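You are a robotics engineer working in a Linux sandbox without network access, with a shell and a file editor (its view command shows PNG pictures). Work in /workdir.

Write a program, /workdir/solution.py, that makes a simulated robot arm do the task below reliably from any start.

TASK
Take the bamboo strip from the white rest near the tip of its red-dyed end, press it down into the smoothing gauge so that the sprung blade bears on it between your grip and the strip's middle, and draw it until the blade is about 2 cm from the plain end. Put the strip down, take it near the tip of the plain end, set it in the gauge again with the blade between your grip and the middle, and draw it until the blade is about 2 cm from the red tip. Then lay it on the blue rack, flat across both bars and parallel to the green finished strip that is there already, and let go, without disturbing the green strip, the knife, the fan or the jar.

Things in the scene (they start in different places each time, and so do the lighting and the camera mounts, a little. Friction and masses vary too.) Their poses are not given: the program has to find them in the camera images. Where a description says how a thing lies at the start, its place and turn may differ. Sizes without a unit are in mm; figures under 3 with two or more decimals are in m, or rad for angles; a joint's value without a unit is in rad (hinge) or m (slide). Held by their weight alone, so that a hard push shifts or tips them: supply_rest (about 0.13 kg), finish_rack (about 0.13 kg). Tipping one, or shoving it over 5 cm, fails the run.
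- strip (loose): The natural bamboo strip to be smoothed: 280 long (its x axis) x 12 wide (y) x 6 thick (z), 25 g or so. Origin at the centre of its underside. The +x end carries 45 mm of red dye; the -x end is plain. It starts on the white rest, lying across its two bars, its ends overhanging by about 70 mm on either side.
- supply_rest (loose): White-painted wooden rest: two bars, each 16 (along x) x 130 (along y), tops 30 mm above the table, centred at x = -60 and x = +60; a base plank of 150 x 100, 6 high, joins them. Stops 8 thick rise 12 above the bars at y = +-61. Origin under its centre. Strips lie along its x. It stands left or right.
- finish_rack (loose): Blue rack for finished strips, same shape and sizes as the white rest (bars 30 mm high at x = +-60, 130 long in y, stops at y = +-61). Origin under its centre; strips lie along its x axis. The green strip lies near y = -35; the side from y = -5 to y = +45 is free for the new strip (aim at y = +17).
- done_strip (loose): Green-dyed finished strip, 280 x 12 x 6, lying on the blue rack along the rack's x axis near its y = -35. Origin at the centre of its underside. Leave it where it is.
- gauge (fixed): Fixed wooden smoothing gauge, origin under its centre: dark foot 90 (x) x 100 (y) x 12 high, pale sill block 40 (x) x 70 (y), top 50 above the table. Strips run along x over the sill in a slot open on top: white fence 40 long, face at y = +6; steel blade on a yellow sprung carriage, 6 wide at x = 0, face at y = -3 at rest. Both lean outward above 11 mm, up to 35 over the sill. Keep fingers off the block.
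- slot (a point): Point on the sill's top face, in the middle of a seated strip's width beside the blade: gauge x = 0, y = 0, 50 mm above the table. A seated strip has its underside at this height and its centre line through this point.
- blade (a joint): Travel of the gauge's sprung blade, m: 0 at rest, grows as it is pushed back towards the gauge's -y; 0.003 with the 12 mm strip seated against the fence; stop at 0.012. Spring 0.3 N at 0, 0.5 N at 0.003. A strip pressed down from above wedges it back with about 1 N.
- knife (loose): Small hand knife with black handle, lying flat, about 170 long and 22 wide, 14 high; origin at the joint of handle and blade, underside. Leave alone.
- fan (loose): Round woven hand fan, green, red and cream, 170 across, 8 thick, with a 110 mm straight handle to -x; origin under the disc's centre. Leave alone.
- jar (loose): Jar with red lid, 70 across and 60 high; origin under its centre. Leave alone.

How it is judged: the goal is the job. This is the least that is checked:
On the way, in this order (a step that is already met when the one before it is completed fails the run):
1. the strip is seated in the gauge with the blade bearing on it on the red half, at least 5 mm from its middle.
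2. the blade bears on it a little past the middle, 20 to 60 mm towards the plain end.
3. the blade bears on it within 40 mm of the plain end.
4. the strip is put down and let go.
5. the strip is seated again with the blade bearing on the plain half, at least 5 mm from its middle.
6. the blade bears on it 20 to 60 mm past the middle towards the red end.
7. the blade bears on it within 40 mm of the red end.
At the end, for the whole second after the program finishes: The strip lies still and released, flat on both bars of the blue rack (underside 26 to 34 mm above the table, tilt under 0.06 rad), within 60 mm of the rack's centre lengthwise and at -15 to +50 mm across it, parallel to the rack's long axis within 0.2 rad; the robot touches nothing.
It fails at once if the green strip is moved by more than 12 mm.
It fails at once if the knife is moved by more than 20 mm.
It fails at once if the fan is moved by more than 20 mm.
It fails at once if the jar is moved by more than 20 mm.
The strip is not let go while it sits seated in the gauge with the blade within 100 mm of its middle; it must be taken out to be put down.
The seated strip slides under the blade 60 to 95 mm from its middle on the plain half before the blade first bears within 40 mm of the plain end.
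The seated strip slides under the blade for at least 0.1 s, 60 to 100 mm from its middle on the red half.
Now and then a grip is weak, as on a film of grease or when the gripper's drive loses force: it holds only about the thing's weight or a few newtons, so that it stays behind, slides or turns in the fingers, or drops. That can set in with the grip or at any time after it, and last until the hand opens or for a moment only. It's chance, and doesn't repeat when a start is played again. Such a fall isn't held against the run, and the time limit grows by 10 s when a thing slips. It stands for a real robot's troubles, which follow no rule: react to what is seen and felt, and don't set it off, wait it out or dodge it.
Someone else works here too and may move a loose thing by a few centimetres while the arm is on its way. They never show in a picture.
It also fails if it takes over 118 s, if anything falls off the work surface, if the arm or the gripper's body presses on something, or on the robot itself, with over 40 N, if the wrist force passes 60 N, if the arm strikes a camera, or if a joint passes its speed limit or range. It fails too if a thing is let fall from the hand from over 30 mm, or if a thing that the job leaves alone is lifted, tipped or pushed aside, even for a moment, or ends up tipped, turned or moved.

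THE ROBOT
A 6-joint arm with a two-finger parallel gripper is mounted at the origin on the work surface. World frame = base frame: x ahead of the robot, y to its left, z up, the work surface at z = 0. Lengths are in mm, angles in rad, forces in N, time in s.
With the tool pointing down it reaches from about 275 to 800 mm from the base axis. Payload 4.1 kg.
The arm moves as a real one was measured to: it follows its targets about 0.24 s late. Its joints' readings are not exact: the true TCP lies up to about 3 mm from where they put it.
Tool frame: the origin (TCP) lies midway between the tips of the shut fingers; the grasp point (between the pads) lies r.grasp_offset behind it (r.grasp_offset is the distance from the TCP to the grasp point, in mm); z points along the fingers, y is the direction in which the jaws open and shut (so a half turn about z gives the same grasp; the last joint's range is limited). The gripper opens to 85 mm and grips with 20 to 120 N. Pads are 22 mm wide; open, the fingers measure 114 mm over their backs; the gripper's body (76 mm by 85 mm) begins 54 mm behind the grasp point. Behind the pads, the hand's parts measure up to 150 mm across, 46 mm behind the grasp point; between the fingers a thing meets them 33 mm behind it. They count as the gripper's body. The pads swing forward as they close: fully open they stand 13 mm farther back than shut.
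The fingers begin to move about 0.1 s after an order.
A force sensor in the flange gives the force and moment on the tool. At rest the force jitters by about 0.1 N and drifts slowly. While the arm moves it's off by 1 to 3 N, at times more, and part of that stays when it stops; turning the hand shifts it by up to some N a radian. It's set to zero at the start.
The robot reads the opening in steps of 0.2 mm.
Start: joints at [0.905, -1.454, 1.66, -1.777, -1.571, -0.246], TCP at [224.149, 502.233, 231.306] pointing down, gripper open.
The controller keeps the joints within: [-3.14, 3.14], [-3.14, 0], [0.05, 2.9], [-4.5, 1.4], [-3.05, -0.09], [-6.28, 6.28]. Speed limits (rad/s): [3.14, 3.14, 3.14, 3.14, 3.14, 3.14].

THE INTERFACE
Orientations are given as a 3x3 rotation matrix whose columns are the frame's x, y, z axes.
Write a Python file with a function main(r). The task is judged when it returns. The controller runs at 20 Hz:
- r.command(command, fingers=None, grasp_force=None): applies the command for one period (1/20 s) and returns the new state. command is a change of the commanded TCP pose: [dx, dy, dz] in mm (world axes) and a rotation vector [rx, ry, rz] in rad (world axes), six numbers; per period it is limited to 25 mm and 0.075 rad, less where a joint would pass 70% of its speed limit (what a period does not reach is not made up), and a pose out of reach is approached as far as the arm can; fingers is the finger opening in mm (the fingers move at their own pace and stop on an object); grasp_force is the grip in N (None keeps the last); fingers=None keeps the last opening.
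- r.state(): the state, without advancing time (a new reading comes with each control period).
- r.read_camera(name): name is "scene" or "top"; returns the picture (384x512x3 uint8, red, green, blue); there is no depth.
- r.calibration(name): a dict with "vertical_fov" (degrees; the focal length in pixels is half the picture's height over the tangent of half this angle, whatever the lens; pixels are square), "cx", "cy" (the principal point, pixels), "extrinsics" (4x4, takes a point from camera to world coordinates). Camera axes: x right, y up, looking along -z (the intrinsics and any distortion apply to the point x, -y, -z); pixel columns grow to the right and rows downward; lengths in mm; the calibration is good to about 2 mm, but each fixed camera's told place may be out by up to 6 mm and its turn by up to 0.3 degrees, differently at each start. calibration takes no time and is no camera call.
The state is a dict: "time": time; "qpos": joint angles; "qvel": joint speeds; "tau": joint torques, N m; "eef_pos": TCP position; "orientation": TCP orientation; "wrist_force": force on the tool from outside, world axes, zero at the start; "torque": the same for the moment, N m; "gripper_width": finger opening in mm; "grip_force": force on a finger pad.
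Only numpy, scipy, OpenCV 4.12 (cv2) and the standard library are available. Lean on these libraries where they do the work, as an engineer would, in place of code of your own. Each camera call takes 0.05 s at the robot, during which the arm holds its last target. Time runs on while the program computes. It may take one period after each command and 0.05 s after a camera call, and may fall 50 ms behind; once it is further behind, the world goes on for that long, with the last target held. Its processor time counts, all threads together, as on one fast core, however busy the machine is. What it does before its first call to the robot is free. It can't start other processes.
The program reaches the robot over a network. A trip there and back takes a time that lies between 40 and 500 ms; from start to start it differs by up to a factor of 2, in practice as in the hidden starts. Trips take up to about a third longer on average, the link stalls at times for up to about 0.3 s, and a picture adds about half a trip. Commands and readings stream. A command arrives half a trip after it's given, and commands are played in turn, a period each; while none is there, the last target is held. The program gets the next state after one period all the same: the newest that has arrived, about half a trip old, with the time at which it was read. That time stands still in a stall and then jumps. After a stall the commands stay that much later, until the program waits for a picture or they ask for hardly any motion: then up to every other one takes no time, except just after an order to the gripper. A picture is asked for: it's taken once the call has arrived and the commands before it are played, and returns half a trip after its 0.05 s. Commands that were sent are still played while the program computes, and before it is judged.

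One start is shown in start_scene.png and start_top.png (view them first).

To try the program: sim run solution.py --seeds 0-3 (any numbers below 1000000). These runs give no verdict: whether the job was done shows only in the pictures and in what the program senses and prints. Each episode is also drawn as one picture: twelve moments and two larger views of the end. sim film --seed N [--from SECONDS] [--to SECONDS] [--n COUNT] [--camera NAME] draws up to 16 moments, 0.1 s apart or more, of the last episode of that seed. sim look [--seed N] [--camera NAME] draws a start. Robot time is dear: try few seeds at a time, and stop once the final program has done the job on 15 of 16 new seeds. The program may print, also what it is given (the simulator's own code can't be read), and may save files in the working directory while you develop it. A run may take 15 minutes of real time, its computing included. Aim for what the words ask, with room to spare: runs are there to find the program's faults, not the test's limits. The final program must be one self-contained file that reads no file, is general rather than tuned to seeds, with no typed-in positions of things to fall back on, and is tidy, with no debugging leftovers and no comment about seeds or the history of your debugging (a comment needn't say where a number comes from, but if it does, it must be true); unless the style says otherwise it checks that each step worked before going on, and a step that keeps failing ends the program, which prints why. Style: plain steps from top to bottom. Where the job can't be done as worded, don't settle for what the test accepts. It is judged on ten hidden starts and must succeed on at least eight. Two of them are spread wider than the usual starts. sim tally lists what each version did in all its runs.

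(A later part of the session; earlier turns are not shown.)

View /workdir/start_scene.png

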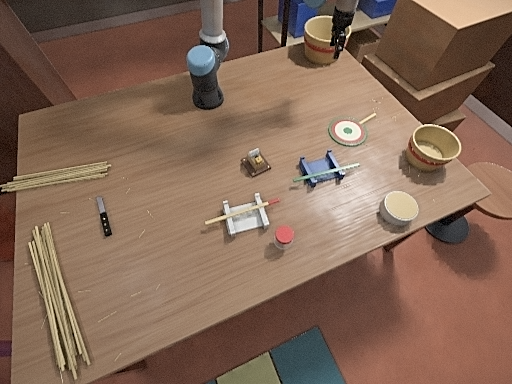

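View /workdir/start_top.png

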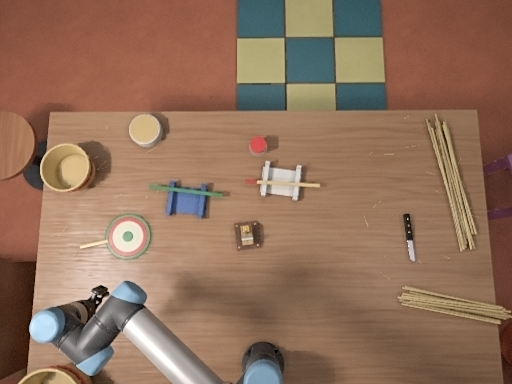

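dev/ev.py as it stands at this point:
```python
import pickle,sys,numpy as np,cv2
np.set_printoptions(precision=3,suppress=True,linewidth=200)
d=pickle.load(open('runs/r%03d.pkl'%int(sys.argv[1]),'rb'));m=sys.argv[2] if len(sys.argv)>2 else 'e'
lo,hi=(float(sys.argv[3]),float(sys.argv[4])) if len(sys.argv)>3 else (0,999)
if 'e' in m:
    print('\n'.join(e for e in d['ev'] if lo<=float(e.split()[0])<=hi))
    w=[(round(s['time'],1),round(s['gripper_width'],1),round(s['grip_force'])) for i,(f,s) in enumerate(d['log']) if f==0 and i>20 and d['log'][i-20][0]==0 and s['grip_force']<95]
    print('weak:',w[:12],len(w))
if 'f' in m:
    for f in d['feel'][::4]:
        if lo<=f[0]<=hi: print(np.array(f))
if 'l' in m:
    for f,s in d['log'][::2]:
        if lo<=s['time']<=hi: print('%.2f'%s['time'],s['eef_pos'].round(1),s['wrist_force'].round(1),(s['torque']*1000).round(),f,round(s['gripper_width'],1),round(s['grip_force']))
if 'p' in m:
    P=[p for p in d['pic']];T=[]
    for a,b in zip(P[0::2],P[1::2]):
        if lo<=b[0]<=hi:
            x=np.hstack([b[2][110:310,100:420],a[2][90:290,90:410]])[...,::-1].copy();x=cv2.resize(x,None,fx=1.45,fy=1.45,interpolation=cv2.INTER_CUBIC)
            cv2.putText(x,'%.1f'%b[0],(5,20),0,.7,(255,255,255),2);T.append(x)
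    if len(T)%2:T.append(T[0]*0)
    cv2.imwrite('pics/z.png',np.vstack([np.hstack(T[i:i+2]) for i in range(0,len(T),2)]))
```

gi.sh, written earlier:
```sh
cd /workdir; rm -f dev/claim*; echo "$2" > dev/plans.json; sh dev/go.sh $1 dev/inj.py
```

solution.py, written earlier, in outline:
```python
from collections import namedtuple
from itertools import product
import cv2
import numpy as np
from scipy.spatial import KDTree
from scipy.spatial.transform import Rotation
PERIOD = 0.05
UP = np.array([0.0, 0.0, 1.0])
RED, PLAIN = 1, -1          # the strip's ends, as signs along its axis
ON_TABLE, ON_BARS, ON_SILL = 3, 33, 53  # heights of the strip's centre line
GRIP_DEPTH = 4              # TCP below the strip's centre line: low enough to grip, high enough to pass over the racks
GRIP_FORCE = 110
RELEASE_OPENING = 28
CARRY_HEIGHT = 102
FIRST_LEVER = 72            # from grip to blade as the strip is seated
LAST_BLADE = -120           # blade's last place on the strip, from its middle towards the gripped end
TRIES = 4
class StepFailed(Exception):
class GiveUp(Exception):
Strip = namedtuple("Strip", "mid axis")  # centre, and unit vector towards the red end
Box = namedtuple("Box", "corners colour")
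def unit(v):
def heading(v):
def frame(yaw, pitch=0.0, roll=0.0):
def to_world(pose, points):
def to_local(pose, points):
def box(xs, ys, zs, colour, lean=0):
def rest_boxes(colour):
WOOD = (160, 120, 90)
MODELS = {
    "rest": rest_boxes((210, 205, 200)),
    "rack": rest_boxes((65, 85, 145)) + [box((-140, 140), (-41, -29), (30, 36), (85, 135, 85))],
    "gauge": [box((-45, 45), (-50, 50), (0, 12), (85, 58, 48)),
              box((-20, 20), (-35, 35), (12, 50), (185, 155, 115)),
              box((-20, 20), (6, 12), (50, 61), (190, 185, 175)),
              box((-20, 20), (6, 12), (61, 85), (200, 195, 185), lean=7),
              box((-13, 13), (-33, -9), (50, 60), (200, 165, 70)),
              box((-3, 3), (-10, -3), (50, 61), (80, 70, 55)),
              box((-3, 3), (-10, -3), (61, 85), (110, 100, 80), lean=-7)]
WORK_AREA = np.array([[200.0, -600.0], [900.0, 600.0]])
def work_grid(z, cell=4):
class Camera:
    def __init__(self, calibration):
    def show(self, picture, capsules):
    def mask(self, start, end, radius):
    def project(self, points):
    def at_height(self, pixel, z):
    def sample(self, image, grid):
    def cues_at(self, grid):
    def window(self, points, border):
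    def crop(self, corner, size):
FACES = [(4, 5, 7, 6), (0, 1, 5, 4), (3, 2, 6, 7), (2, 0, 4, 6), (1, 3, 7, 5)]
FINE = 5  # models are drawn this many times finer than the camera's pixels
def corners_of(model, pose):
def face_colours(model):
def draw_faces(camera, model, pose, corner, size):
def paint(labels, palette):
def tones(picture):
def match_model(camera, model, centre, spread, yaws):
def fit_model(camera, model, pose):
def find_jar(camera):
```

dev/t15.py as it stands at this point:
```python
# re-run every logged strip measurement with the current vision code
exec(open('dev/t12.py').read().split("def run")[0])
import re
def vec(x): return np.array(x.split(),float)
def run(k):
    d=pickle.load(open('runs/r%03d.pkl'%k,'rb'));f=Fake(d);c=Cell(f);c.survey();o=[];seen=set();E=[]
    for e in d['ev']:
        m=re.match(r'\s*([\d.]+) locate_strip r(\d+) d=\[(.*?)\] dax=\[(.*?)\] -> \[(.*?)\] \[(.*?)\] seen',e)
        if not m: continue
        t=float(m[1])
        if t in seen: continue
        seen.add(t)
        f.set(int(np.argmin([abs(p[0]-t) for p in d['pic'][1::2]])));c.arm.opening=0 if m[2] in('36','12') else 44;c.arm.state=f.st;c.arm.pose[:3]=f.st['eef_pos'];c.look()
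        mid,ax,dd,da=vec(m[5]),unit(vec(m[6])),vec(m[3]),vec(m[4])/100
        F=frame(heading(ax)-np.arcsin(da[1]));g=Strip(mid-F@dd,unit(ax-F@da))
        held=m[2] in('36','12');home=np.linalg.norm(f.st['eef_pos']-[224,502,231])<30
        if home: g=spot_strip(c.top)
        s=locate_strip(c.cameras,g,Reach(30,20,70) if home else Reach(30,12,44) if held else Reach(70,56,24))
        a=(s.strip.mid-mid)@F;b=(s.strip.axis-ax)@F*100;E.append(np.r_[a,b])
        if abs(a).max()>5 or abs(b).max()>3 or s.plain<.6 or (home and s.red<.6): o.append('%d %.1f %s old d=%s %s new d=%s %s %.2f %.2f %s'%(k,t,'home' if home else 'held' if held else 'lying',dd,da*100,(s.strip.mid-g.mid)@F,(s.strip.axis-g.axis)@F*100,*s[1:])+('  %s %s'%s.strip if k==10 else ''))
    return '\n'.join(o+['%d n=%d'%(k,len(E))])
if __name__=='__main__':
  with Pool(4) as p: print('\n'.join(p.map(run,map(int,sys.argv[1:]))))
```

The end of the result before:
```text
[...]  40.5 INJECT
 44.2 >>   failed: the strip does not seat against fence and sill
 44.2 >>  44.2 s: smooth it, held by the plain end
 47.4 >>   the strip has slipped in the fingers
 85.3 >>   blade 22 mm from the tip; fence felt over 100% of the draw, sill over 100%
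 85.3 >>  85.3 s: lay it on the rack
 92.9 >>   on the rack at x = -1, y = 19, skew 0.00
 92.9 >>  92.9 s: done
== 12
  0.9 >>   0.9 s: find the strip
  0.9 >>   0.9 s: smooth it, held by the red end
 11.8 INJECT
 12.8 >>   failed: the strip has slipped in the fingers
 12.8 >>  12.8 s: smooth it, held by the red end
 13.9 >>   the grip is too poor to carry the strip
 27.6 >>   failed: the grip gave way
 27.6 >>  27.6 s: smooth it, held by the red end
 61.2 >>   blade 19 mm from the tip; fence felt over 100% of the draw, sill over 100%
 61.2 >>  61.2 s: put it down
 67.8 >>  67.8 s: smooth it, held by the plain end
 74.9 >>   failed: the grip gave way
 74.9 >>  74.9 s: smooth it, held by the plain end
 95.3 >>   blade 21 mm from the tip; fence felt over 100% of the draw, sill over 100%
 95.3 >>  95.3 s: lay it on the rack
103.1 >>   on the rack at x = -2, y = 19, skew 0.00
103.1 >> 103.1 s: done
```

```bash
cd /workdir && sh dev/gi.sh 11,14,15,16 '[[2,5.0,null,false,12],[2,1.5,0.4,false,9.5],[1,3.2,null,false,14],[2,16.5,null,false,12]]'
```

```text
seed 11: ran (64.49 s, 2.92 s of it while the program computed)
  peaks (forces smoothed over 0.04 s; joint_speed as a share of its limit): {'wrist_N': 5.06, 'joint_speed': 0.32}
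  printed:
    PLAN [2, 5.0, None, False, 12]
      0.8 s: find the strip
      0.8 s: smooth it, held by the red end
      blade 20 mm from the tip; fence felt over 100% of the draw, sill over 100%
     21.0 s: put it down
     26.7 s: smooth it, held by the plain end
      failed: the strip has slipped in the fingers
     35.3 s: smooth it, held by the plain end
      blade 21 mm from the tip; fence felt over 100% of the draw, sill over 100%
     54.9 s: lay it on the rack
      on the rack at x = 0, y = 20, skew 0.01
     62.9 s: done
    log 14
seed 14: ran (61.63 s, 3.0 s of it while the program computed)
  peaks (forces smoothed over 0.04 s; joint_speed as a share of its limit): {'wrist_N': 5.26, 'joint_speed': 0.38}
  printed:
    PLAN [2, 16.5, None, False, 12]
      1.1 s: find the strip
      1.1 s: smooth it, held by the red end
      blade 22 mm from the tip; fence felt over 100% of the draw, sill over 100%
     24.7 s: put it down
     31.3 s: smooth it, held by the plain end
      blade 21 mm from the tip; fence felt over 92% of the draw, sill over 100%
     51.6 s: lay it on the rack
      on the rack at x = -2, y = 18, skew -0.00
     59.9 s: done
    log 13
seed 15: ran (79.19 s, 4.94 s of it while the program computed)
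  peaks (forces smoothed over 0.04 s; joint_speed as a share of its limit): {'wrist_N': 11.01, 'joint_speed': 0.29}
  printed:
    PLAN [1, 3.2, None, False, 14]
      0.9 s: find the strip
      0.9 s: smooth it, held by the red end
      failed: the strip is not to be seen in the hand
     13.3 s: smooth it, held by the red end
      the strip is not to be seen in the hand
      blade 20 mm from the tip; fence felt over 100% of the draw, sill over 100%
     43.3 s: put it down
     49.6 s: smooth it, held by the plain end
      blade 22 mm from the tip; fence felt over 100% of the draw, sill over 100%
     69.3 s: lay it on the rack
      on the rack at x = 0, y = 19, skew 0.00
     77.6 s: done
    log 15
seed 16: ran (80.6 s, 3.98 s of it while the program computed)
  peaks (forces smoothed over 0.04 s; joint_speed as a share of its limit): {'wrist_N': 4.9, 'joint_speed': 0.48}
  printed:
    PLAN [2, 1.5, 0.4, False, 9.5]
      0.9 s: find the strip
      0.9 s: smooth it, held by the red end
      blade 21 mm from the tip; fence felt over 100% of the draw, sill over 100%
     24.0 s: put it down
     30.1 s: smooth it, held by the plain end
      failed: the strip has slipped in the fingers
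     39.0 s: smooth it, held by the plain end
      failed: the strip has slipped in the fingers
     48.9 s: smooth it, held by the plain end
      blade 22 mm from the tip; fence felt over 100% of the draw, sill over 100%
     70.1 s: lay it on the rack
      on the rack at x = -4, y = 20, skew -0.01
     79.0 s: done
    log 16
seed 11 drawn, picture: /workdir/pics/film_33_11.png
seed 14 drawn, picture: /workdir/pics/film_33_14.png
seed 15 drawn, picture: /workdir/pics/film_33_15.png
seed 16 drawn, picture: /workdir/pics/film_33_16.png
4 run
```

```bash
cd /workdir && python3 dev/ev.py 14 e 26 45; echo; python3 dev/ev.py 15 e 5 30; echo; python3 dev/ev.py 16 e 30 56; python3 dev/ev.py 13 e 45 60; sim tally | tail -2
```

View /workdir/pics/film_33_15.png

```text
 26.7 let_go done [518.43 403.58 112.     1.55   0.     0.  ]
 26.7 >>  26.7 s: smooth it, held by the plain end
 26.7 plan_grasp (np.float64(15.0), array([513.34, 162.01,  29.  ,   1.55,  -0.  ,   0.  ]), 44)
 26.7 plan_grasp (np.float64(15.0), array([513.34, 162.01,  29.  ,   1.55,  -0.  ,   0.  ]), 44)
 29.1 locate_strip r56 d=[2.   0.18 1.75] dax=[-0.01  1.35 -0.52] -> [515.73 283.99  34.75] [ 0.01  1.   -0.01] seen 0.98 0.98 True
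 29.1 plan_grasp (np.float64(15.0), array([514.83, 163.99,  29.  ,   1.56,   0.  ,   0.  ]), 44)
 33.2 locate_strip r12 d=[3.99 2.2  0.95] dax=[-0.28 -1.18 -7.35] -> [513.56 287.99  58.95] [ 0.02  1.   -0.07] seen 0.97 1.00 True
 33.2 measure_held False grip -123.3 held [123.99  -1.46   4.95] [99.72 -1.18 -7.35] shift [ 8.61 -1.95  0.  ]
 35.3 let_go done [511.16 164.02 112.     1.56   0.     0.  ]
 35.3 pick_up RAISED the strip has slipped in the fingers
 35.3 >>   failed: the strip has slipped in the fingers
 35.3 >>  35.3 s: smooth it, held by the plain end
 36.7 locate_strip r56 d=[-0.    0.85  1.03] dax=[-0.   -0.75  0.11] -> [514.88 283.99  34.03] [0.02 1.   0.  ] seen 0.98 0.97 True
 36.7 recover done [511.16 164.02 112.     1.56   0.     0.  ]
 36.7 plan_grasp (np.float64(15.0), array([513.08, 164.01,  29.  ,   1.56,  -0.  ,   0.  ]), 44)
 36.7 plan_grasp (np.float64(15.0), array([513.08, 164.01,  29.  ,   1.56,  -0.  ,   0.  ]), 44)
 38.4 locate_strip r56 d=[-0.    0.25  0.08] dax=[-0.   -0.4   0.62] -> [514.63 284.    33.08] [0.02 1.   0.01] seen 0.98 0.97 True
 38.4 plan_grasp (np.float64(15.0), array([512.36, 164.02,  29.  ,   1.55,  -0.  ,   0.  ]), 44)
 42.7 locate_strip r12 d=[ 2.   -1.88 -1.21] dax=[-0.   -0.11 -0.87] -> [516.55 285.96  56.79] [ 0.02  1.   -0.01] seen 0.95 1.00 True
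 42.7 measure_held True grip -120.8 held [120.8   -0.13   4.  ] [100.    -0.11   0.  ] shift [ 6.86 -1.91  0.  ]
 43.3 pick_up done [514.1  163.98 102.     1.55   0.     0.  ]
weak: [] 0

  5.8 locate_strip r56 d=[0.   0.18 2.86] dax=[-0.01  0.08  1.41] -> [563.41  51.63  35.86] [0.28 0.96 0.01] seen 0.97 0.94 True
  5.8 plan_grasp (np.float64(15.0), array([596.98, 166.84,  29.  ,   1.29,  -0.  ,   0.  ]), 44)
 10.4 locate_strip r12 d=[0.   0.12 1.14] dax=[-0.   -0.02 -0.22] -> [563.29  51.67  59.14] [ 0.28  0.96 -0.  ] seen 0.99 0.14 False
 10.4 measure_held True grip 120.0 held [-120.      0.03    4.  ] [100.    -0.02   0.  ] shift [ 1.52 -2.56  0.  ]
 10.9 pick_up done [596.89 166.87 102.     1.29   0.     0.  ]
 11.5 INJECT
 13.3 locate_strip r12 d=[46. -0.  0.] dax=[0. 0. 0.] -> [406.41 128.04 101.  ] [0.23 0.97 0.  ] seen 0.01 0.00 False
 13.3 locate_strip r12 d=[44.57 -0.   11.38] dax=[0. 0. 0.] -> [406.94 130.28  82.69] [0.22 0.94 0.25] seen 0.01 0.00 False
 13.3 locate_strip r12 d=[40.37 -0.   22.05] dax=[ 0. -0.  0.] -> [408.49 136.86  65.52] [0.2  0.85 0.48] seen 0.00 0.00 False
 13.3 locate_strip r12 d=[ 44.57  -0.   -11.38] dax=[0. 0. 0.] -> [406.94 130.28 119.31] [ 0.22  0.94 -0.25] seen 0.01 0.00 False
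 13.3 locate_strip r12 d=[32.05 -0.   33.  ] dax=[-0.  0. -0.] -> [411.55 149.89  47.92] [0.16 0.68 0.72] seen 0.24 0.00 False
 13.3 measure_held RAISED the strip is not to be seen in the hand
 13.3 seat RAISED the strip is not to be seen in the hand
 13.3 >>   failed: the strip is not to be seen in the hand
 13.3 >>  13.3 s: smooth it, held by the red end
 14.6 locate_strip r12 d=[46. -0.  0.] dax=[0. 0. 0.] -> [406.41 128.04 101.  ] [0.23 0.97 0.  ] seen 0.00 0.00 False
 14.6 locate_strip r12 d=[44.57 -0.   11.38] dax=[0. 0. 0.] -> [406.94 130.28  82.69] [0.22 0.94 0.25] seen 0.00 0.01 False
 14.6 locate_strip r12 d=[40.37 -0.   22.05] dax=[ 0. -0.  0.] -> [408.49 136.86  65.52] [0.2  0.85 0.48] seen 0.00 0.01 False
 14.6 locate_strip r12 d=[ 44.57  -0.   -11.38] dax=[0. 0. 0.] -> [406.94 130.28 119.31] [ 0.22  0.94 -0.25] seen 0.00 0.00 False
 14.6 locate_strip r12 d=[32.05 -0.   33.  ] dax=[-0.  0. -0.] -> [411.55 149.89  47.92] [0.16 0.68 0.72] seen 0.24 0.00 False
 14.6 measure_held RAISED the strip is not to be seen in the hand
 14.6 >>   the strip is not to be seen in the hand
 19.6 let_go done [373.35 200.08 112.     1.34   0.     0.  ]
 19.6 set_down_nearby done [373.35 200.08 112.     1.34   0.     0.  ]
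 20.8 locate_strip r56 d=[55.84  0.    4.19] dax=[0. 0. 0.] -> [358.67 137.63  17.69] [0.23 0.97 0.07] seen 0.00 0.00 False
 23.8 locate_strip r20 d=[ -4.    -1.65 -18.92] dax=[-0.02  0.5   2.13] -> [451.57  74.38   6.08] [0.24 0.97 0.02] seen 0.97 0.96 True
 23.8 recover done [224.16 502.23 231.31   1.34   0.     0.  ]
 23.8 plan_grasp (np.float64(15.0), array([480.77, 190.77,   2.  ,   1.33,  -0.  ,   0.  ]), 44)
 23.8 plan_grasp (np.float64(15.0), array([480.77, 190.77,   2.  ,   1.33,  -0.  ,   0.  ]), 44)
 26.7 locate_strip r56 d=[-0.    0.15  3.04] dax=[-0.02  0.38  1.84] -> [451.43  74.41   6.04] [0.24 0.97 0.02] seen 0.96 0.93 True
 26.7 plan_grasp (np.float64(15.0), array([480.18, 190.92,   2.  ,   1.33,  -0.  ,   0.  ]), 44)
weak: [] 0

 30.1 let_go done [642.24  61.51 112.     1.93   0.     0.  ]
 30.1 >>  30.1 s: smooth it, held by the plain end
 30.1 plan_grasp (np.float64(15.0), array([ 727.99, -163.56,   29.  ,    1.93,   -0.  ,    0.  ]), 44)
 30.1 plan_grasp (np.float64(15.0), array([ 727.99, -163.56,   29.  ,    1.93,   -0.  ,    0.  ]), 44)
 32.5 locate_strip r56 d=[ 4.  -1.   2.7] dax=[-0.   -0.62 -0.77] -> [684.78 -47.33  35.7 ] [-0.35  0.94 -0.01] seen 0.97 0.98 True
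 32.5 plan_grasp (np.float64(15.0), array([ 726.8 , -159.73,   29.  ,    1.93,    0.  ,    0.  ]), 44)
 35.9 INJECT
 36.9 locate_strip r12 d=[-0.   -0.28 -5.79] dax=[-0.44 -1.02  9.32] -> [685.04 -47.23  52.21] [-0.34  0.94  0.09] seen 0.94 0.98 True
 36.9 measure_held False grip -119.3 held [120.    -1.21  -1.79] [99.56 -1.02  9.32] shift [ 5.43  6.69 -0.  ]
 39.0 let_go done [ 725.92 -160.06  112.      1.93    0.      0.  ]
 39.0 pick_up RAISED the strip has slipped in the fingers
 39.0 >>   failed: the strip has slipped in the fingers
 39.0 >>  39.0 s: smooth it, held by the plain end
 40.3 locate_strip r56 d=[-0.    0.11  1.84] dax=[-0.02  1.7  -1.17] -> [684.67 -47.37  34.84] [-0.37  0.93 -0.01] seen 0.97 0.98 True
 40.3 recover done [ 725.92 -160.06  112.      1.93    0.      0.  ]
 40.3 plan_grasp (np.float64(15.0), array([ 728.6 , -159.04,   29.  ,    1.95,    0.  ,    0.  ]), 44)
 40.3 plan_grasp (np.float64(15.0), array([ 728.6 , -159.04,   29.  ,    1.95,    0.  ,    0.  ]), 44)
 42.3 locate_strip r56 d=[-0.   -0.13  1.83] dax=[-0.01  0.15 -1.23] -> [684.79 -47.32  34.83] [-0.37  0.93 -0.01] seen 0.97 0.98 True
 42.3 plan_grasp (np.float64(15.0), array([ 728.89, -158.92,   29.  ,    1.95,    0.  ,    0.  ]), 44)
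 46.8 locate_strip r12 d=[ 0.   -1.14 -6.43] dax=[-0.53 -0.87 10.24] -> [685.85 -46.9   51.57] [-0.36  0.93  0.1 ] seen 0.95 0.98 True
 46.8 measure_held False grip -119.1 held [120.    -1.04  -2.43] [99.47 -0.87 10.24] shift [ 5.34  6.66 -0.  ]
 48.9 let_go done [ 728.99 -158.88  112.      1.95    0.      0.  ]
 48.9 pick_up RAISED the strip has slipped in the fingers
 48.9 >>   failed: the strip has slipped in the fingers
 48.9 >>  48.9 s: smooth it, held by the plain end
 50.1 locate_strip r56 d=[-0.   -0.05  2.32] dax=[-0.04  2.73 -1.1 ] -> [684.84 -47.3   35.32] [-0.39  0.92 -0.01] seen 0.97 0.99 True
 50.1 recover done [ 728.99 -158.88  112.      1.95    0.      0.  ]
 50.1 plan_grasp (np.float64(15.0), array([ 731.97, -157.66,   29.  ,    1.97,    0.  ,    0.  ]), 44)
 50.1 plan_grasp (np.float64(15.0), array([ 731.97, -157.66,   29.  ,    1.97,    0.  ,    0.  ]), 44)
 52.1 locate_strip r56 d=[ 0.   -0.04  2.36] dax=[-0.    0.05 -0.98] -> [684.88 -47.28  35.36] [-0.39  0.92 -0.01] seen 0.97 0.99 True
 52.1 plan_grasp (np.float64(15.0), array([ 732.06, -157.62,   29.  ,    1.97,    0.  ,    0.  ]), 44)
weak: [(37.1, 9.7, 60), (37.2, 9.7, 60), (37.2, 9.7, 60), (37.3, 9.7, 60), (37.3, 9.7, 60), (37.4, 9.7, 60)] 6
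 46.4 seat [ 429.79 -191.32   48.65    1.73    0.      0.  ] lever 78.0 off [42.05 -0.17 -0.35]
 51.6 locate_strip r12 d=[ 2.02 -0.05  1.63] dax=[-0.01 -1.13  3.09] -> [ 435.16 -230.92   52.55] [-0.17  0.99  0.02] seen 0.97 0.57 True
 51.6 measure_held True grip -120.9 held [120.86  -0.32   4.  ] [100.    -0.27   0.  ] shift [ 2.17 -1.2  -0.  ]
 51.6 >>   blade 21 mm from the tip; fence felt over 92% of the draw, sill over 100%
 51.6 draw [ 456.   -351.25   48.65    1.74    0.01    0.  ]
 51.6 >>  51.6 s: lay it on the rack
 52.5 plan_laying rack [-0. 18. 33.] hand [ 637.98 -343.42   30.      1.42    0.      0.  ]
 55.0 locate_strip r12 d=[-2.    0.91 -0.58] dax=[-0.    0.04  0.21] -> [ 620.49 -206.93  105.42] [0.16 0.99 0.  ] seen 0.98 0.99 True
 55.0 measure_held True grip -120.1 held [120.06  -0.27   4.  ] [100.    -0.23   0.  ] shift [ 3.02 -1.33 -0.  ]
 55.0 refind rack [ 674.7  -226.88    1.41]
 55.0 plan_laying rack [-0. 18. 33.] hand [ 638.1  -342.63   30.      1.42    0.      0.  ]
 56.9 INJECT
 58.3 let_go done [ 638.1  -342.63  112.      1.42    0.      0.  ]
 59.9 locate_strip r56 d=[-2.    0.29  1.12] dax=[-0.   -0.31  0.63] -> [ 656.32 -225.98   34.12] [0.16 0.99 0.01] seen 0.98 0.96 True
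 59.9 >>   on the rack at x = -2, y = 18, skew -0.00
 59.9 >>  59.9 s: done
weak: [] 0
version 9, dev/logged.py: 4 runs, on seeds 11,14-16; peak wrist force 11 N, highest fall 68 mm, largest shift of a thing to be left alone 0 mm
The program as it stands hasn't run.
```

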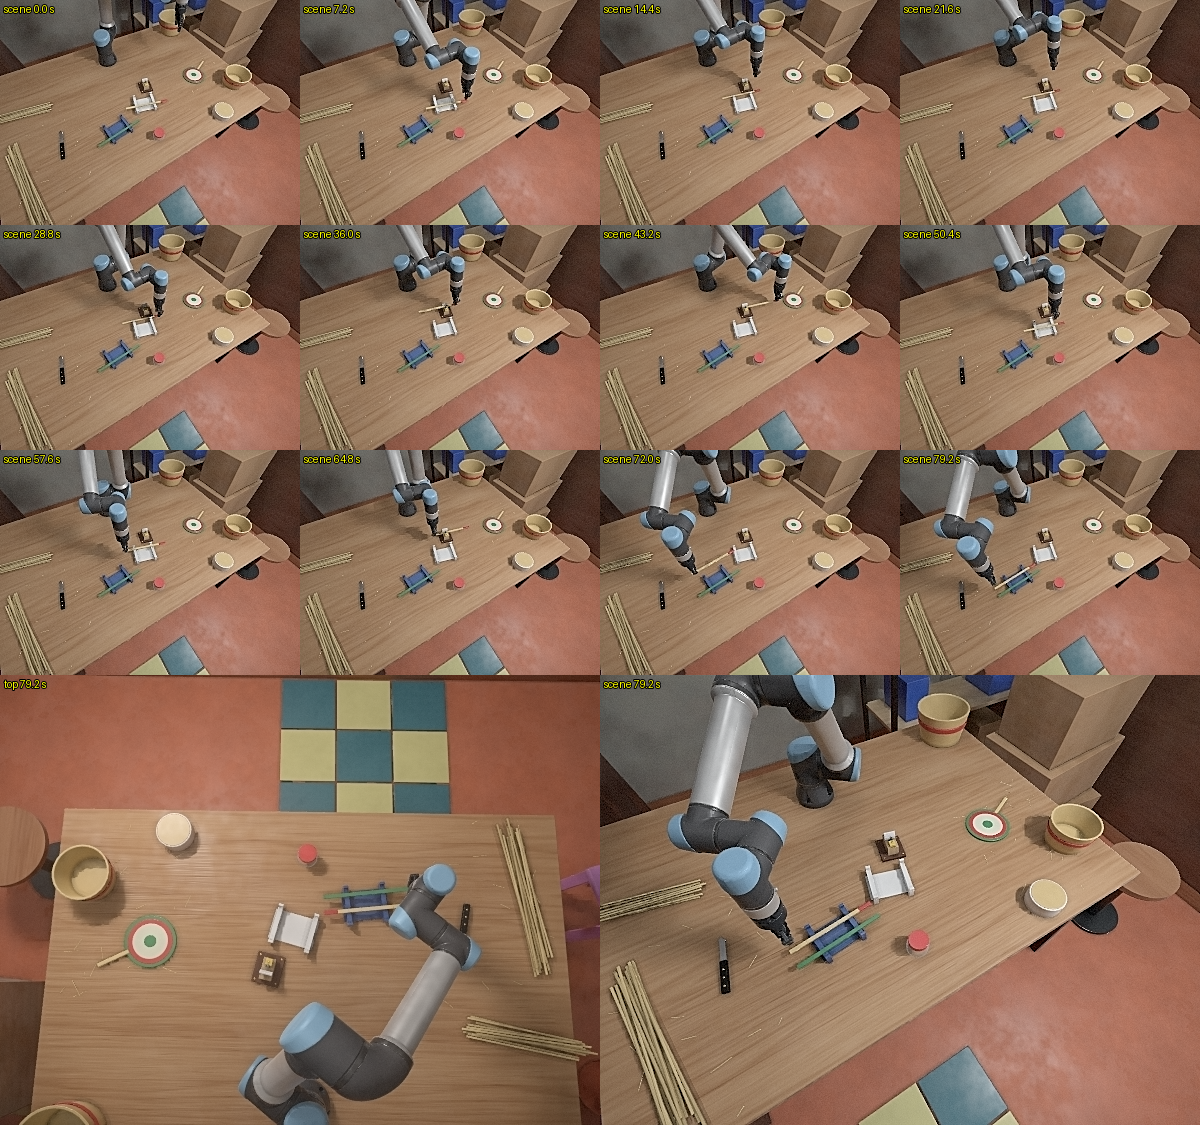

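```bash
cd /workdir && cat dev/t16.py; python3 dev/ev.py 15 l 11 13.5; python3 dev/ev.py 16 e 0 30 | grep -E 'locate|measure';python3 dev/ev.py 16 e 56 80 | grep -E 'locate|measure'; python3 dev/ev.py 14 e 0 26 | grep -E 'locate|measure'; python3 dev/ev.py 16 l 44 47
```

```text
exec(open('dev/t12.py').read().split("def run")[0])
import re
def vec(x): return np.array(x.split(),float)
o=[]
for k,t in ((3,24.3),(2,22.7),(1,48.5),(1,39.0)):
    d=pickle.load(open('runs/r%03d.pkl'%k,'rb'));f=Fake(d);c=Cell(f);c.survey()
    e=next(e for e in d['ev'] if e.startswith('%5.1f locate'%t));m=re.search(r'-> \[(.*?)\] \[(.*?)\]',e);s=Strip(vec(m[1]),unit(vec(m[2])))
    f.set(int(np.argmin([abs(p[0]-t) for p in d['pic'][1::2]])));c.look()
    for cam in c.cameras:
        al=np.arange(-170,170,.5);g=straightened(cam,s,al,np.arange(-25,25.1,.5))[1]
        a=cam.sample(cam.picture*(.6+.4*cam.clear[...,None]),g).transpose(1,0,2).copy()
        side,x,y=trace_strip(cam,s,Reach(30,12,44))
        for u,v in zip(x,y): a[int((v+25)*2),int(np.clip((u+170)*2,0,679))]=(0,0,255)
        r=ridges(cam,s,al,25);im=cv2.resize(np.dstack([r.max(2),r[...,0],r[...,0]]).transpose(1,0,2)*255,(680,101))
        o.append(np.hstack([a,im]))
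cv2.imwrite('pics/z.png',np.vstack(o).clip(0,255).astype(np.uint8)[...,::-1])
11.10 [598.5 164.3  72.7] [-0.8  0.2  0.1] [ 51. -20.  14.] 0 7.8 108
11.22 [598.7 164.3  84.9] [-0.8  0.2  1.4] [ 56. -23.  25.] 0 7.8 108
11.32 [598.6 164.3  91.7] [-0.2 -0.4  0.7] [ 51. -15.  10.] 0 7.8 108
11.41 [598.4 164.4  96.3] [-0.1 -0.2 -0.3] [ 20. -67.  14.] 0 7.8 108
11.51 [595.8 164.8  99.1] [ 0.7 -0.6  1.2] [  27. -109.    1.] 0 7.8 108
11.61 [588.2 166.3 100.5] [0.8 0.5 1.2] [  17. -126.    8.] 14 7.8 108
11.66 [582.1 167.5 100.7] [ 0.  -0.6  0.8] [  24. -117.    9.] 14 7.8 108
11.81 [555.2 172.8 100.8] [ 0.2 -0.7  0.5] [ 42. -79.  12.] 14 7.8 108
11.91 [532.2 177.5 100.5] [-1.1 -0.3  0.6] [ 36. -56.  16.] 14 7.8 108
12.01 [507.3 182.4 100.1] [-1.  -0.4  0.9] [ 26. -14.  15.] 14 13.9 0
12.09 [486.7 186.4  99.6] [-1.5 -0.2  0.6] [37. 13. 34.] 14 13.9 0
12.22 [459.3 191.6  98.7] [-1.6 -0.1  1.9] [40. 80.  6.] 14 13.9 0
12.31 [444.3 194.3  98.1] [-2.   0.1  1.3] [ 34. 110.   8.] 14 13.9 0
12.38 [436.3 195.7  97.8] [-0.9  0.4  0.7] [20. 85.  4.] 14 13.9 0
12.52 [429.  196.9  97.3] [-1.  -0.5  0.5] [40. 26. 26.] 14 13.9 0
  0.9 locate_strip r20 d=[-0.    0.48  9.19] dax=[-0.   -0.45  0.77] -> [662.86 -56.87  34.19] [-0.37  0.93  0.01] seen 0.98 0.97 True
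  5.3 locate_strip r56 d=[-0.   -0.11  1.06] dax=[-0.   -0.04  0.96] -> [662.96 -56.83  34.06] [-0.37  0.93  0.01] seen 0.98 0.90 True
  9.7 locate_strip r12 d=[-2.    1.69 -3.51] dax=[-0.01  0.1  -1.01] -> [662.13 -59.3   54.49] [-0.37  0.93 -0.01] seen 1.00 0.24 True
  9.7 measure_held True grip 120.8 held [-120.83   -0.12    4.  ] [100.    0.1   0. ] shift [6.24 5.1  0.  ]
 12.6 locate_strip r12 d=[ 0.   -1.27  1.12] dax=[-0.01 -1.08  1.28] -> [ 437.26 -168.68  102.12] [0.09 1.   0.01] seen 1.00 0.18 True
 12.6 measure_held True grip 120.9 held [-120.85    1.18    4.  ] [100.    -0.98   0.  ] shift [3.67 5.29 0.  ]
 24.0 locate_strip r12 d=[-2.05 -2.13  3.88] dax=[-0.03  0.44 -3.97] -> [447.11  -2.23  54.02] [ 0.08  1.   -0.03] seen 0.99 0.26 True
 24.0 measure_held True grip 121.6 held [-121.63    0.66    4.  ] [100.    -0.54   0.  ] shift [ 2.09  5.41 -0.  ]
 27.0 locate_strip r12 d=[ 2.    1.94 -5.47] dax=[-0.    0.59 -0.61] -> [642.93 -54.1  100.53] [-0.36  0.93 -0.01] seen 1.00 0.28 True
 27.0 measure_held True grip 120.9 held [-120.85   -0.06    4.  ] [100.     0.05   0.  ] shift [ 4.55  6.37 -0.  ]
 56.4 locate_strip r12 d=[-0.   -0.88 -4.77] dax=[-0.07 -2.25  2.88] -> [685.69 -46.94  53.23] [-0.37  0.93  0.03] seen 0.97 0.98 True
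 56.4 measure_held True grip -120.1 held [120.12  -2.7    4.  ] [99.97 -2.25  0.  ] shift [ 7.    7.37 -0.  ]
 59.7 locate_strip r12 d=[ 2.   -0.77  1.42] dax=[-0.04  2.08 -1.72] -> [444.17 -69.95 102.42] [ 0.05  1.   -0.02] seen 0.98 0.99 True
 59.7 measure_held True grip -121.0 held [120.95  -0.2    4.  ] [100.    -0.17   0.  ] shift [ 3.7   7.54 -0.  ]
 70.1 locate_strip r12 d=[6.05 0.66 3.93] dax=[0.   0.1  2.17] -> [ 428.4  -233.3    54.01] [0.07 1.   0.01] seen 0.99 0.48 True
 70.1 measure_held True grip -123.3 held [123.32  -0.08   4.  ] [100.    -0.07   0.  ] shift [ 4.23  7.51 -0.  ]
 74.6 locate_strip r12 d=[-0.   -1.78 -0.42] dax=[-0.05  0.77 -3.18] -> [620.13 208.83 105.58] [-0.1   0.99 -0.03] seen 0.95 0.99 True
 74.6 measure_held True grip -123.4 held [123.36   0.86   4.  ] [100.     0.69   0.  ] shift [ 1.52  7.26 -0.  ]
 79.0 locate_strip r56 d=[-4.    2.21  2.98] dax=[-0.09 -1.39  4.06] -> [656.15 209.9   35.98] [-0.08  1.    0.04] seen 0.96 0.97 True
  0.8 locate_strip r20 d=[0.   2.27 7.52] dax=[-0.03  1.99 -1.48] -> [532.47 279.03  32.52] [-0.01  1.   -0.01] seen 0.99 0.96 True
  4.3 locate_strip r56 d=[-0.   -1.2   1.54] dax=[-0.01 -1.17  0.28] -> [533.67 279.04  34.54] [0. 1. 0.] seen 0.99 0.93 False
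  8.6 locate_strip r12 d=[ 0.    4.38 -0.89] dax=[-0.02 -1.02  1.62] -> [529.29 279.05  57.11] [0.01 1.   0.02] seen 0.92 0.29 False
  8.6 measure_held True grip 120.0 held [-119.98    1.22    4.  ] [99.99 -1.02  0.  ] shift [ 5.24 -1.9   0.  ]
 11.6 locate_strip r12 d=[-2.   -0.89  1.49] dax=[-0.02  1.01  1.56] -> [429.57  48.2  102.49] [0.22 0.98 0.02] seen 0.90 0.27 True
 11.6 measure_held True grip 120.8 held [-120.81    0.01    4.  ] [100.    -0.01   0.  ] shift [ 5.58 -1.97  0.  ]
 21.0 locate_strip r12 d=[-0.    0.02  0.2 ] dax=[ 0.01 -0.18 -1.93] -> [466.44 214.12  50.78] [ 0.24  0.97 -0.01] seen 0.84 0.13 False
 21.0 measure_held True grip 120.8 held [-120.82    0.23    4.  ] [100.    -0.19   0.  ] shift [ 5.38 -1.93  0.  ]
 23.6 locate_strip r12 d=[-2.   -0.61 -0.43] dax=[-0.    0.14 -0.19] -> [484.85 255.43 105.57] [ 0.02  1.   -0.  ] seen 0.93 0.27 False
 23.6 measure_held True grip 121.6 held [-121.62    0.06    4.  ] [100.    -0.05   0.  ] shift [ 4.94 -1.92  0.  ]
44.04 [ 734.4 -152.3   65.1] [2.3 1.3 0.2] [  36. -134.   56.] 44 44.0 0
44.15 [ 734.4 -152.3   54.1] [ 1.8  0.4 -0.4] [ 15. -99.  34.] 44 44.0 0
44.23 [ 734.4 -152.3   46.5] [2.1 1.1 0.4] [  38. -130.   53.] 44 44.0 0
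44.33 [ 734.4 -152.3   39.6] [ 1.8  0.9 -0.1] [  23. -105.   37.] 0 44.0 0
44.45 [ 734.3 -152.2   34.9] [1.8 1.2 0.3] [  47. -107.   52.] 0 44.0 0
44.50 [ 734.3 -152.2   33.5] [1.7 0.9 0.3] [  26. -103.   40.] 0 44.0 0
44.62 [ 734.3 -152.2   31.1] [1.3 1.1 0.5] [ 24. -89.  39.] 0 44.0 0
44.62 [ 734.3 -152.2   31.1] [1.3 1.1 0.5] [ 24. -89.  39.] 0 44.0 0
44.62 [ 734.3 -152.2   31.1] [1.3 1.1 0.5] [ 24. -89.  39.] 0 44.0 0
44.94 [ 734.4 -152.2   29.3] [1.6 1.2 2. ] [179.  41.  53.] 0 7.8 108
45.03 [ 734.4 -152.2   29.3] [1.3 1.1 2. ] [174.  55.  57.] 0 7.8 108
45.10 [ 734.4 -152.2   29.3] [0.9 1.1 2.1] [182.  71.  59.] 0 7.8 108
45.23 [ 734.4 -152.2   29.2] [1.3 1.8 2. ] [188.  79.  55.] 0 7.8 108
45.33 [ 734.4 -152.2   29.3] [1.6 1.3 1.9] [192.  69.  58.] 0 7.8 108
45.45 [ 734.4 -152.2   29.3] [1.3 1.1 2.1] [179.  60.  62.] 0 7.8 108
45.54 [ 734.4 -152.2   29.5] [1.5 1.1 1.2] [126. -87.  34.] 0 7.8 108
45.65 [ 734.2 -152.2   31.5] [ 2.4  1.7 -1.2] [  29. -122.   60.] 0 7.8 108
45.73 [ 734.2 -152.2   35. ] [ 2.2  1.3 -0.7] [  34. -115.   68.] 0 7.8 108
45.83 [ 734.3 -152.2   40.6] [ 1.9  1.1 -0.8] [  4. -96.  45.] 0 7.8 108
45.94 [ 734.4 -152.3   46.6] [ 1.9  0.9 -0.7] [  3. -72.  34.] 0 7.8 108
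46.03 [ 734.4 -152.3   50.2] [ 1.5  0.5 -0.5] [-14. -91.  24.] 0 7.8 108
47.00 [ 734.3 -152.2   54. ] [ 1.5  1.1 -0.5] [  7. -84.  49.] 0 7.8 108
```

```bash
cd /workdir && cat > dev/t16.py <<'E'
exec(open('dev/t12.py').read().split("def run")[0])
import re
def vec(x): return np.array(x.split(),float)
o=[]
for k,t in eval(sys.argv[1]):
    d=pickle.load(open('runs/r%03d.pkl'%k,'rb'));f=Fake(d);c=Cell(f);c.survey()
    e=next(e for e in d['ev'] if e.startswith('%5.1f locate'%t));m=re.match(r'\s*([\d.]+) locate_strip r(\d+) d=\[(.*?)\] dax=\[(.*?)\] -> \[(.*?)\] \[(.*?)\] seen',e)
    mid,ax,dd,da=vec(m[5]),unit(vec(m[6])),vec(m[3]),vec(m[4])/100
    F=frame(heading(ax)-np.arcsin(da[1]));s=Strip(mid-F@dd,unit(ax-F@da))
    f.set(int(np.argmin([abs(p[0]-t) for p in d['pic'][1::2]])));c.arm.opening=0;c.arm.state=f.st;c.arm.pose[:3]=f.st['eef_pos'];c.look()
    for cam in c.cameras:
        al=np.arange(-170,170,.5);g=straightened(cam,s,al,np.arange(-25,25.1,.5))[1]
        a=cam.sample(cam.picture*(.6+.4*cam.clear[...,None]),g).transpose(1,0,2).copy()
        side,x,y=trace_strip(cam,s,Reach(30,12,44));print(k,t,side,len(x),y[:1],y[-1:])
        for u,v in zip(x,y): a[int((v+25)*2),int(np.clip((u+170)*2,0,679))]=(0,0,255)
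        r=ridges(cam,s,al,25);im=cv2.resize(np.dstack([r.max(2),r[...,0],r[...,0]]).transpose(1,0,2)*255,(680,101))
        o.append(np.hstack([a,im]))
cv2.imwrite('pics/z.png',np.vstack(o).clip(0,255).astype(np.uint8)[...,::-1])
E
OMP_NUM_THREADS=1 python3 dev/t16.py '((16,36.9),(16,46.8),(16,56.4),(14,33.2),(14,42.7))'
```

View /workdir/pics/z.png

```text
16 36.9 [0.92 0.34 0.18] 82 [-1.66] [3.25]
16 36.9 [ 0.88  0.33 -0.36] 87 [3.59] [-1.3]
16 46.8 [0.91 0.36 0.18] 82 [-0.97] [4.]
16 46.8 [ 0.87  0.35 -0.35] 86 [4.64] [-0.5]
16 56.4 [0.91 0.38 0.18] 81 [-1.11] [3.75]
16 56.4 [ 0.87  0.37 -0.34] 86 [2.17] [3.7]
14 33.2 [ 1.   -0.01  0.09] 77 [-1.95] [-1.71]
14 33.2 [ 0.84 -0.   -0.54] 92 [-4.59] [4.93]
14 42.7 [ 1.   -0.02  0.09] 77 [1.8] [1.8]
14 42.7 [ 0.84 -0.02 -0.55] 91 [2.04] [2.85]
```

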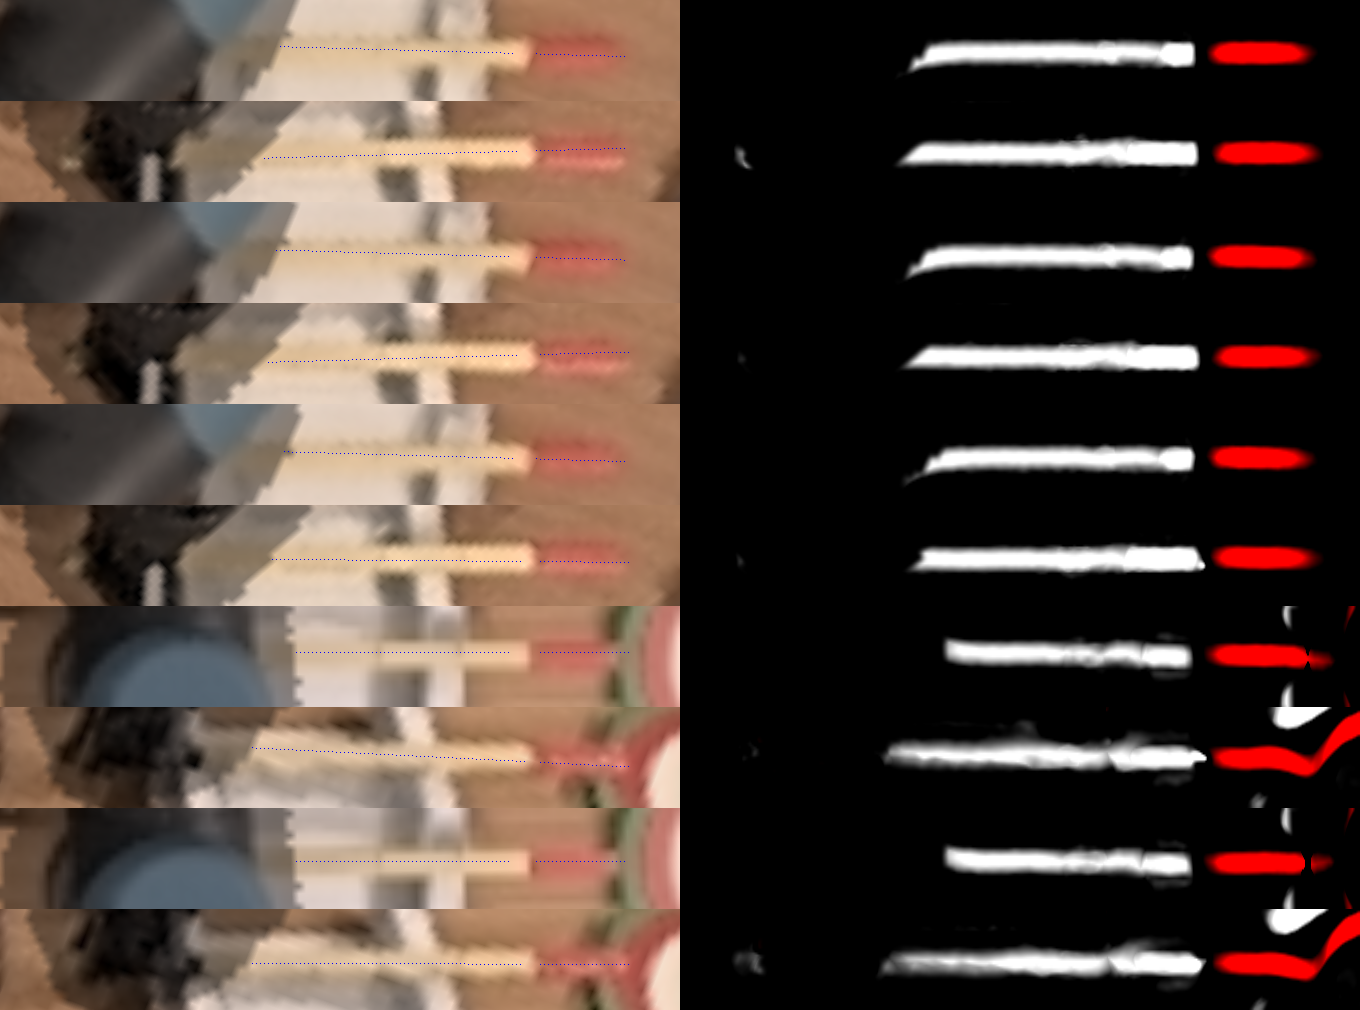

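```bash
cd /workdir && cat > dev/t17.py <<'E'
# cache held-strip views with the true axis taken from the hand
exec(open('dev/t12.py').read().split("def run")[0])
import re,copy
def vec(x): return np.array(x.split(),float)
def run(k):
    d=pickle.load(open('runs/r%03d.pkl'%k,'rb'));f=Fake(d);c=Cell(f);c.survey();o=[];seen=set()
    for e in d['ev']:
        m=re.match(r'\s*([\d.]+) locate_strip r(\d+) d=\[(.*?)\] dax=\[(.*?)\] -> \[(.*?)\] \[(.*?)\] seen',e)
        if not m or m[2] not in('36','12'): continue
        t=float(m[1])
        if t in seen: continue
        seen.add(t)
        f.set(int(np.argmin([abs(p[0]-t) for p in d['pic'][1::2]])));c.arm.opening=0;c.arm.state=f.st;c.arm.pose[:3]=f.st['eef_pos'];c.look()
        mid,ax,dd,da=vec(m[5]),unit(vec(m[6])),vec(m[3]),vec(m[4])/100
        F=frame(heading(ax)-np.arcsin(da[1]));g=Strip(mid-F@dd,unit(ax-F@da))
        if f.st['grip_force']<90 or not 6<f.st['gripper_width']<9 or abs(g.axis[2])>.04: continue
        x=f.st['orientation'][:,0];x=x*np.sign(x@g.axis)
        o.append((k,t,copy.deepcopy(c.cameras),g,x,f.st['eef_pos'],c.poses['gauge']))
    return o
if __name__=='__main__':
  with Pool(4) as p: o=sum(p.map(run,map(int,sys.argv[1:])),[])
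  pickle.dump(o,open('/tmp/held.pkl','wb'));print(len(o))
E
OMP_NUM_THREADS=1 python3 dev/t17.py 1 2 3 4 5 6 7 8 9 10 11 12 13 14 15 16
cat > dev/t18.py <<'E'
import sys;sys.path.insert(0,'.')
import pickle,numpy as np
from multiprocessing import Pool
import solution as S
from solution import *
np.set_printoptions(precision=2,suppress=True,linewidth=200)
D=pickle.load(open('/tmp/held.pkl','rb'))
def one(i):
    k,t,cams,g,x,tcp,ga=D[i]
    s=S.locate_strip(cams,g,Reach(30,12,44));F=frame(heading(x))
    grip=(tcp-s.strip.mid)@s.strip.axis;piv=s.strip.mid+grip*s.strip.axis
    return np.r_[k,t,((s.strip.axis-x)@F*100)[1:],((s.strip.mid-(tcp-grip*x+4*UP))@F)[1:],((piv-tcp-4*UP)@F)[1:],tcp[2],np.linalg.norm(s.strip.mid[:2]-ga[:2]),s.in_both]
def report(verbose):
    with Pool(4) as p:R=np.array(p.map(one,range(len(D))))
    bad={(9,31.9),(9,34.8),(11,45.1),(12,12.8),(16,36.90001)}
    R=R[[ (r[0],r[1]) not in bad for r in R]]
    print('n',len(R),'yaw,pitch rms',np.sqrt((R[:,2:4]**2).mean(0)),'p90',np.percentile(abs(R[:,2:4]),90,0),'max',abs(R[:,2:4]).max(0),'z mean/std',R[:,5].mean().round(2),R[:,5].std().round(2))
    if verbose: print(R[(abs(R[:,3])>4)|(abs(R[:,2])>2.5)])
    return R
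if __name__=='__main__':
    src=open('solution.py').read()
    for v in sys.argv[1:] or ['']:
        if v: exec(v,S.__dict__)
        print(v);R=report(len(sys.argv)<3)
    np.save('/tmp/R.npy',R)
E
OMP_NUM_THREADS=1 python3 dev/t18.py; cp /tmp/R.npy /tmp/R0.npy
```

```text
115

n 114 yaw,pitch rms [0.88 2.03] p90 [1.47 2.93] max [2.45 9.99] z mean/std 1.6 2.85
[[ 14.    33.2   -0.89  -7.52   6.88   1.29   8.    10.69  53.96 204.63   1.  ]
 [ 16.    46.8   -0.7    9.99   6.34  -6.52   7.15 -17.99  53.97 256.81   1.  ]]
```

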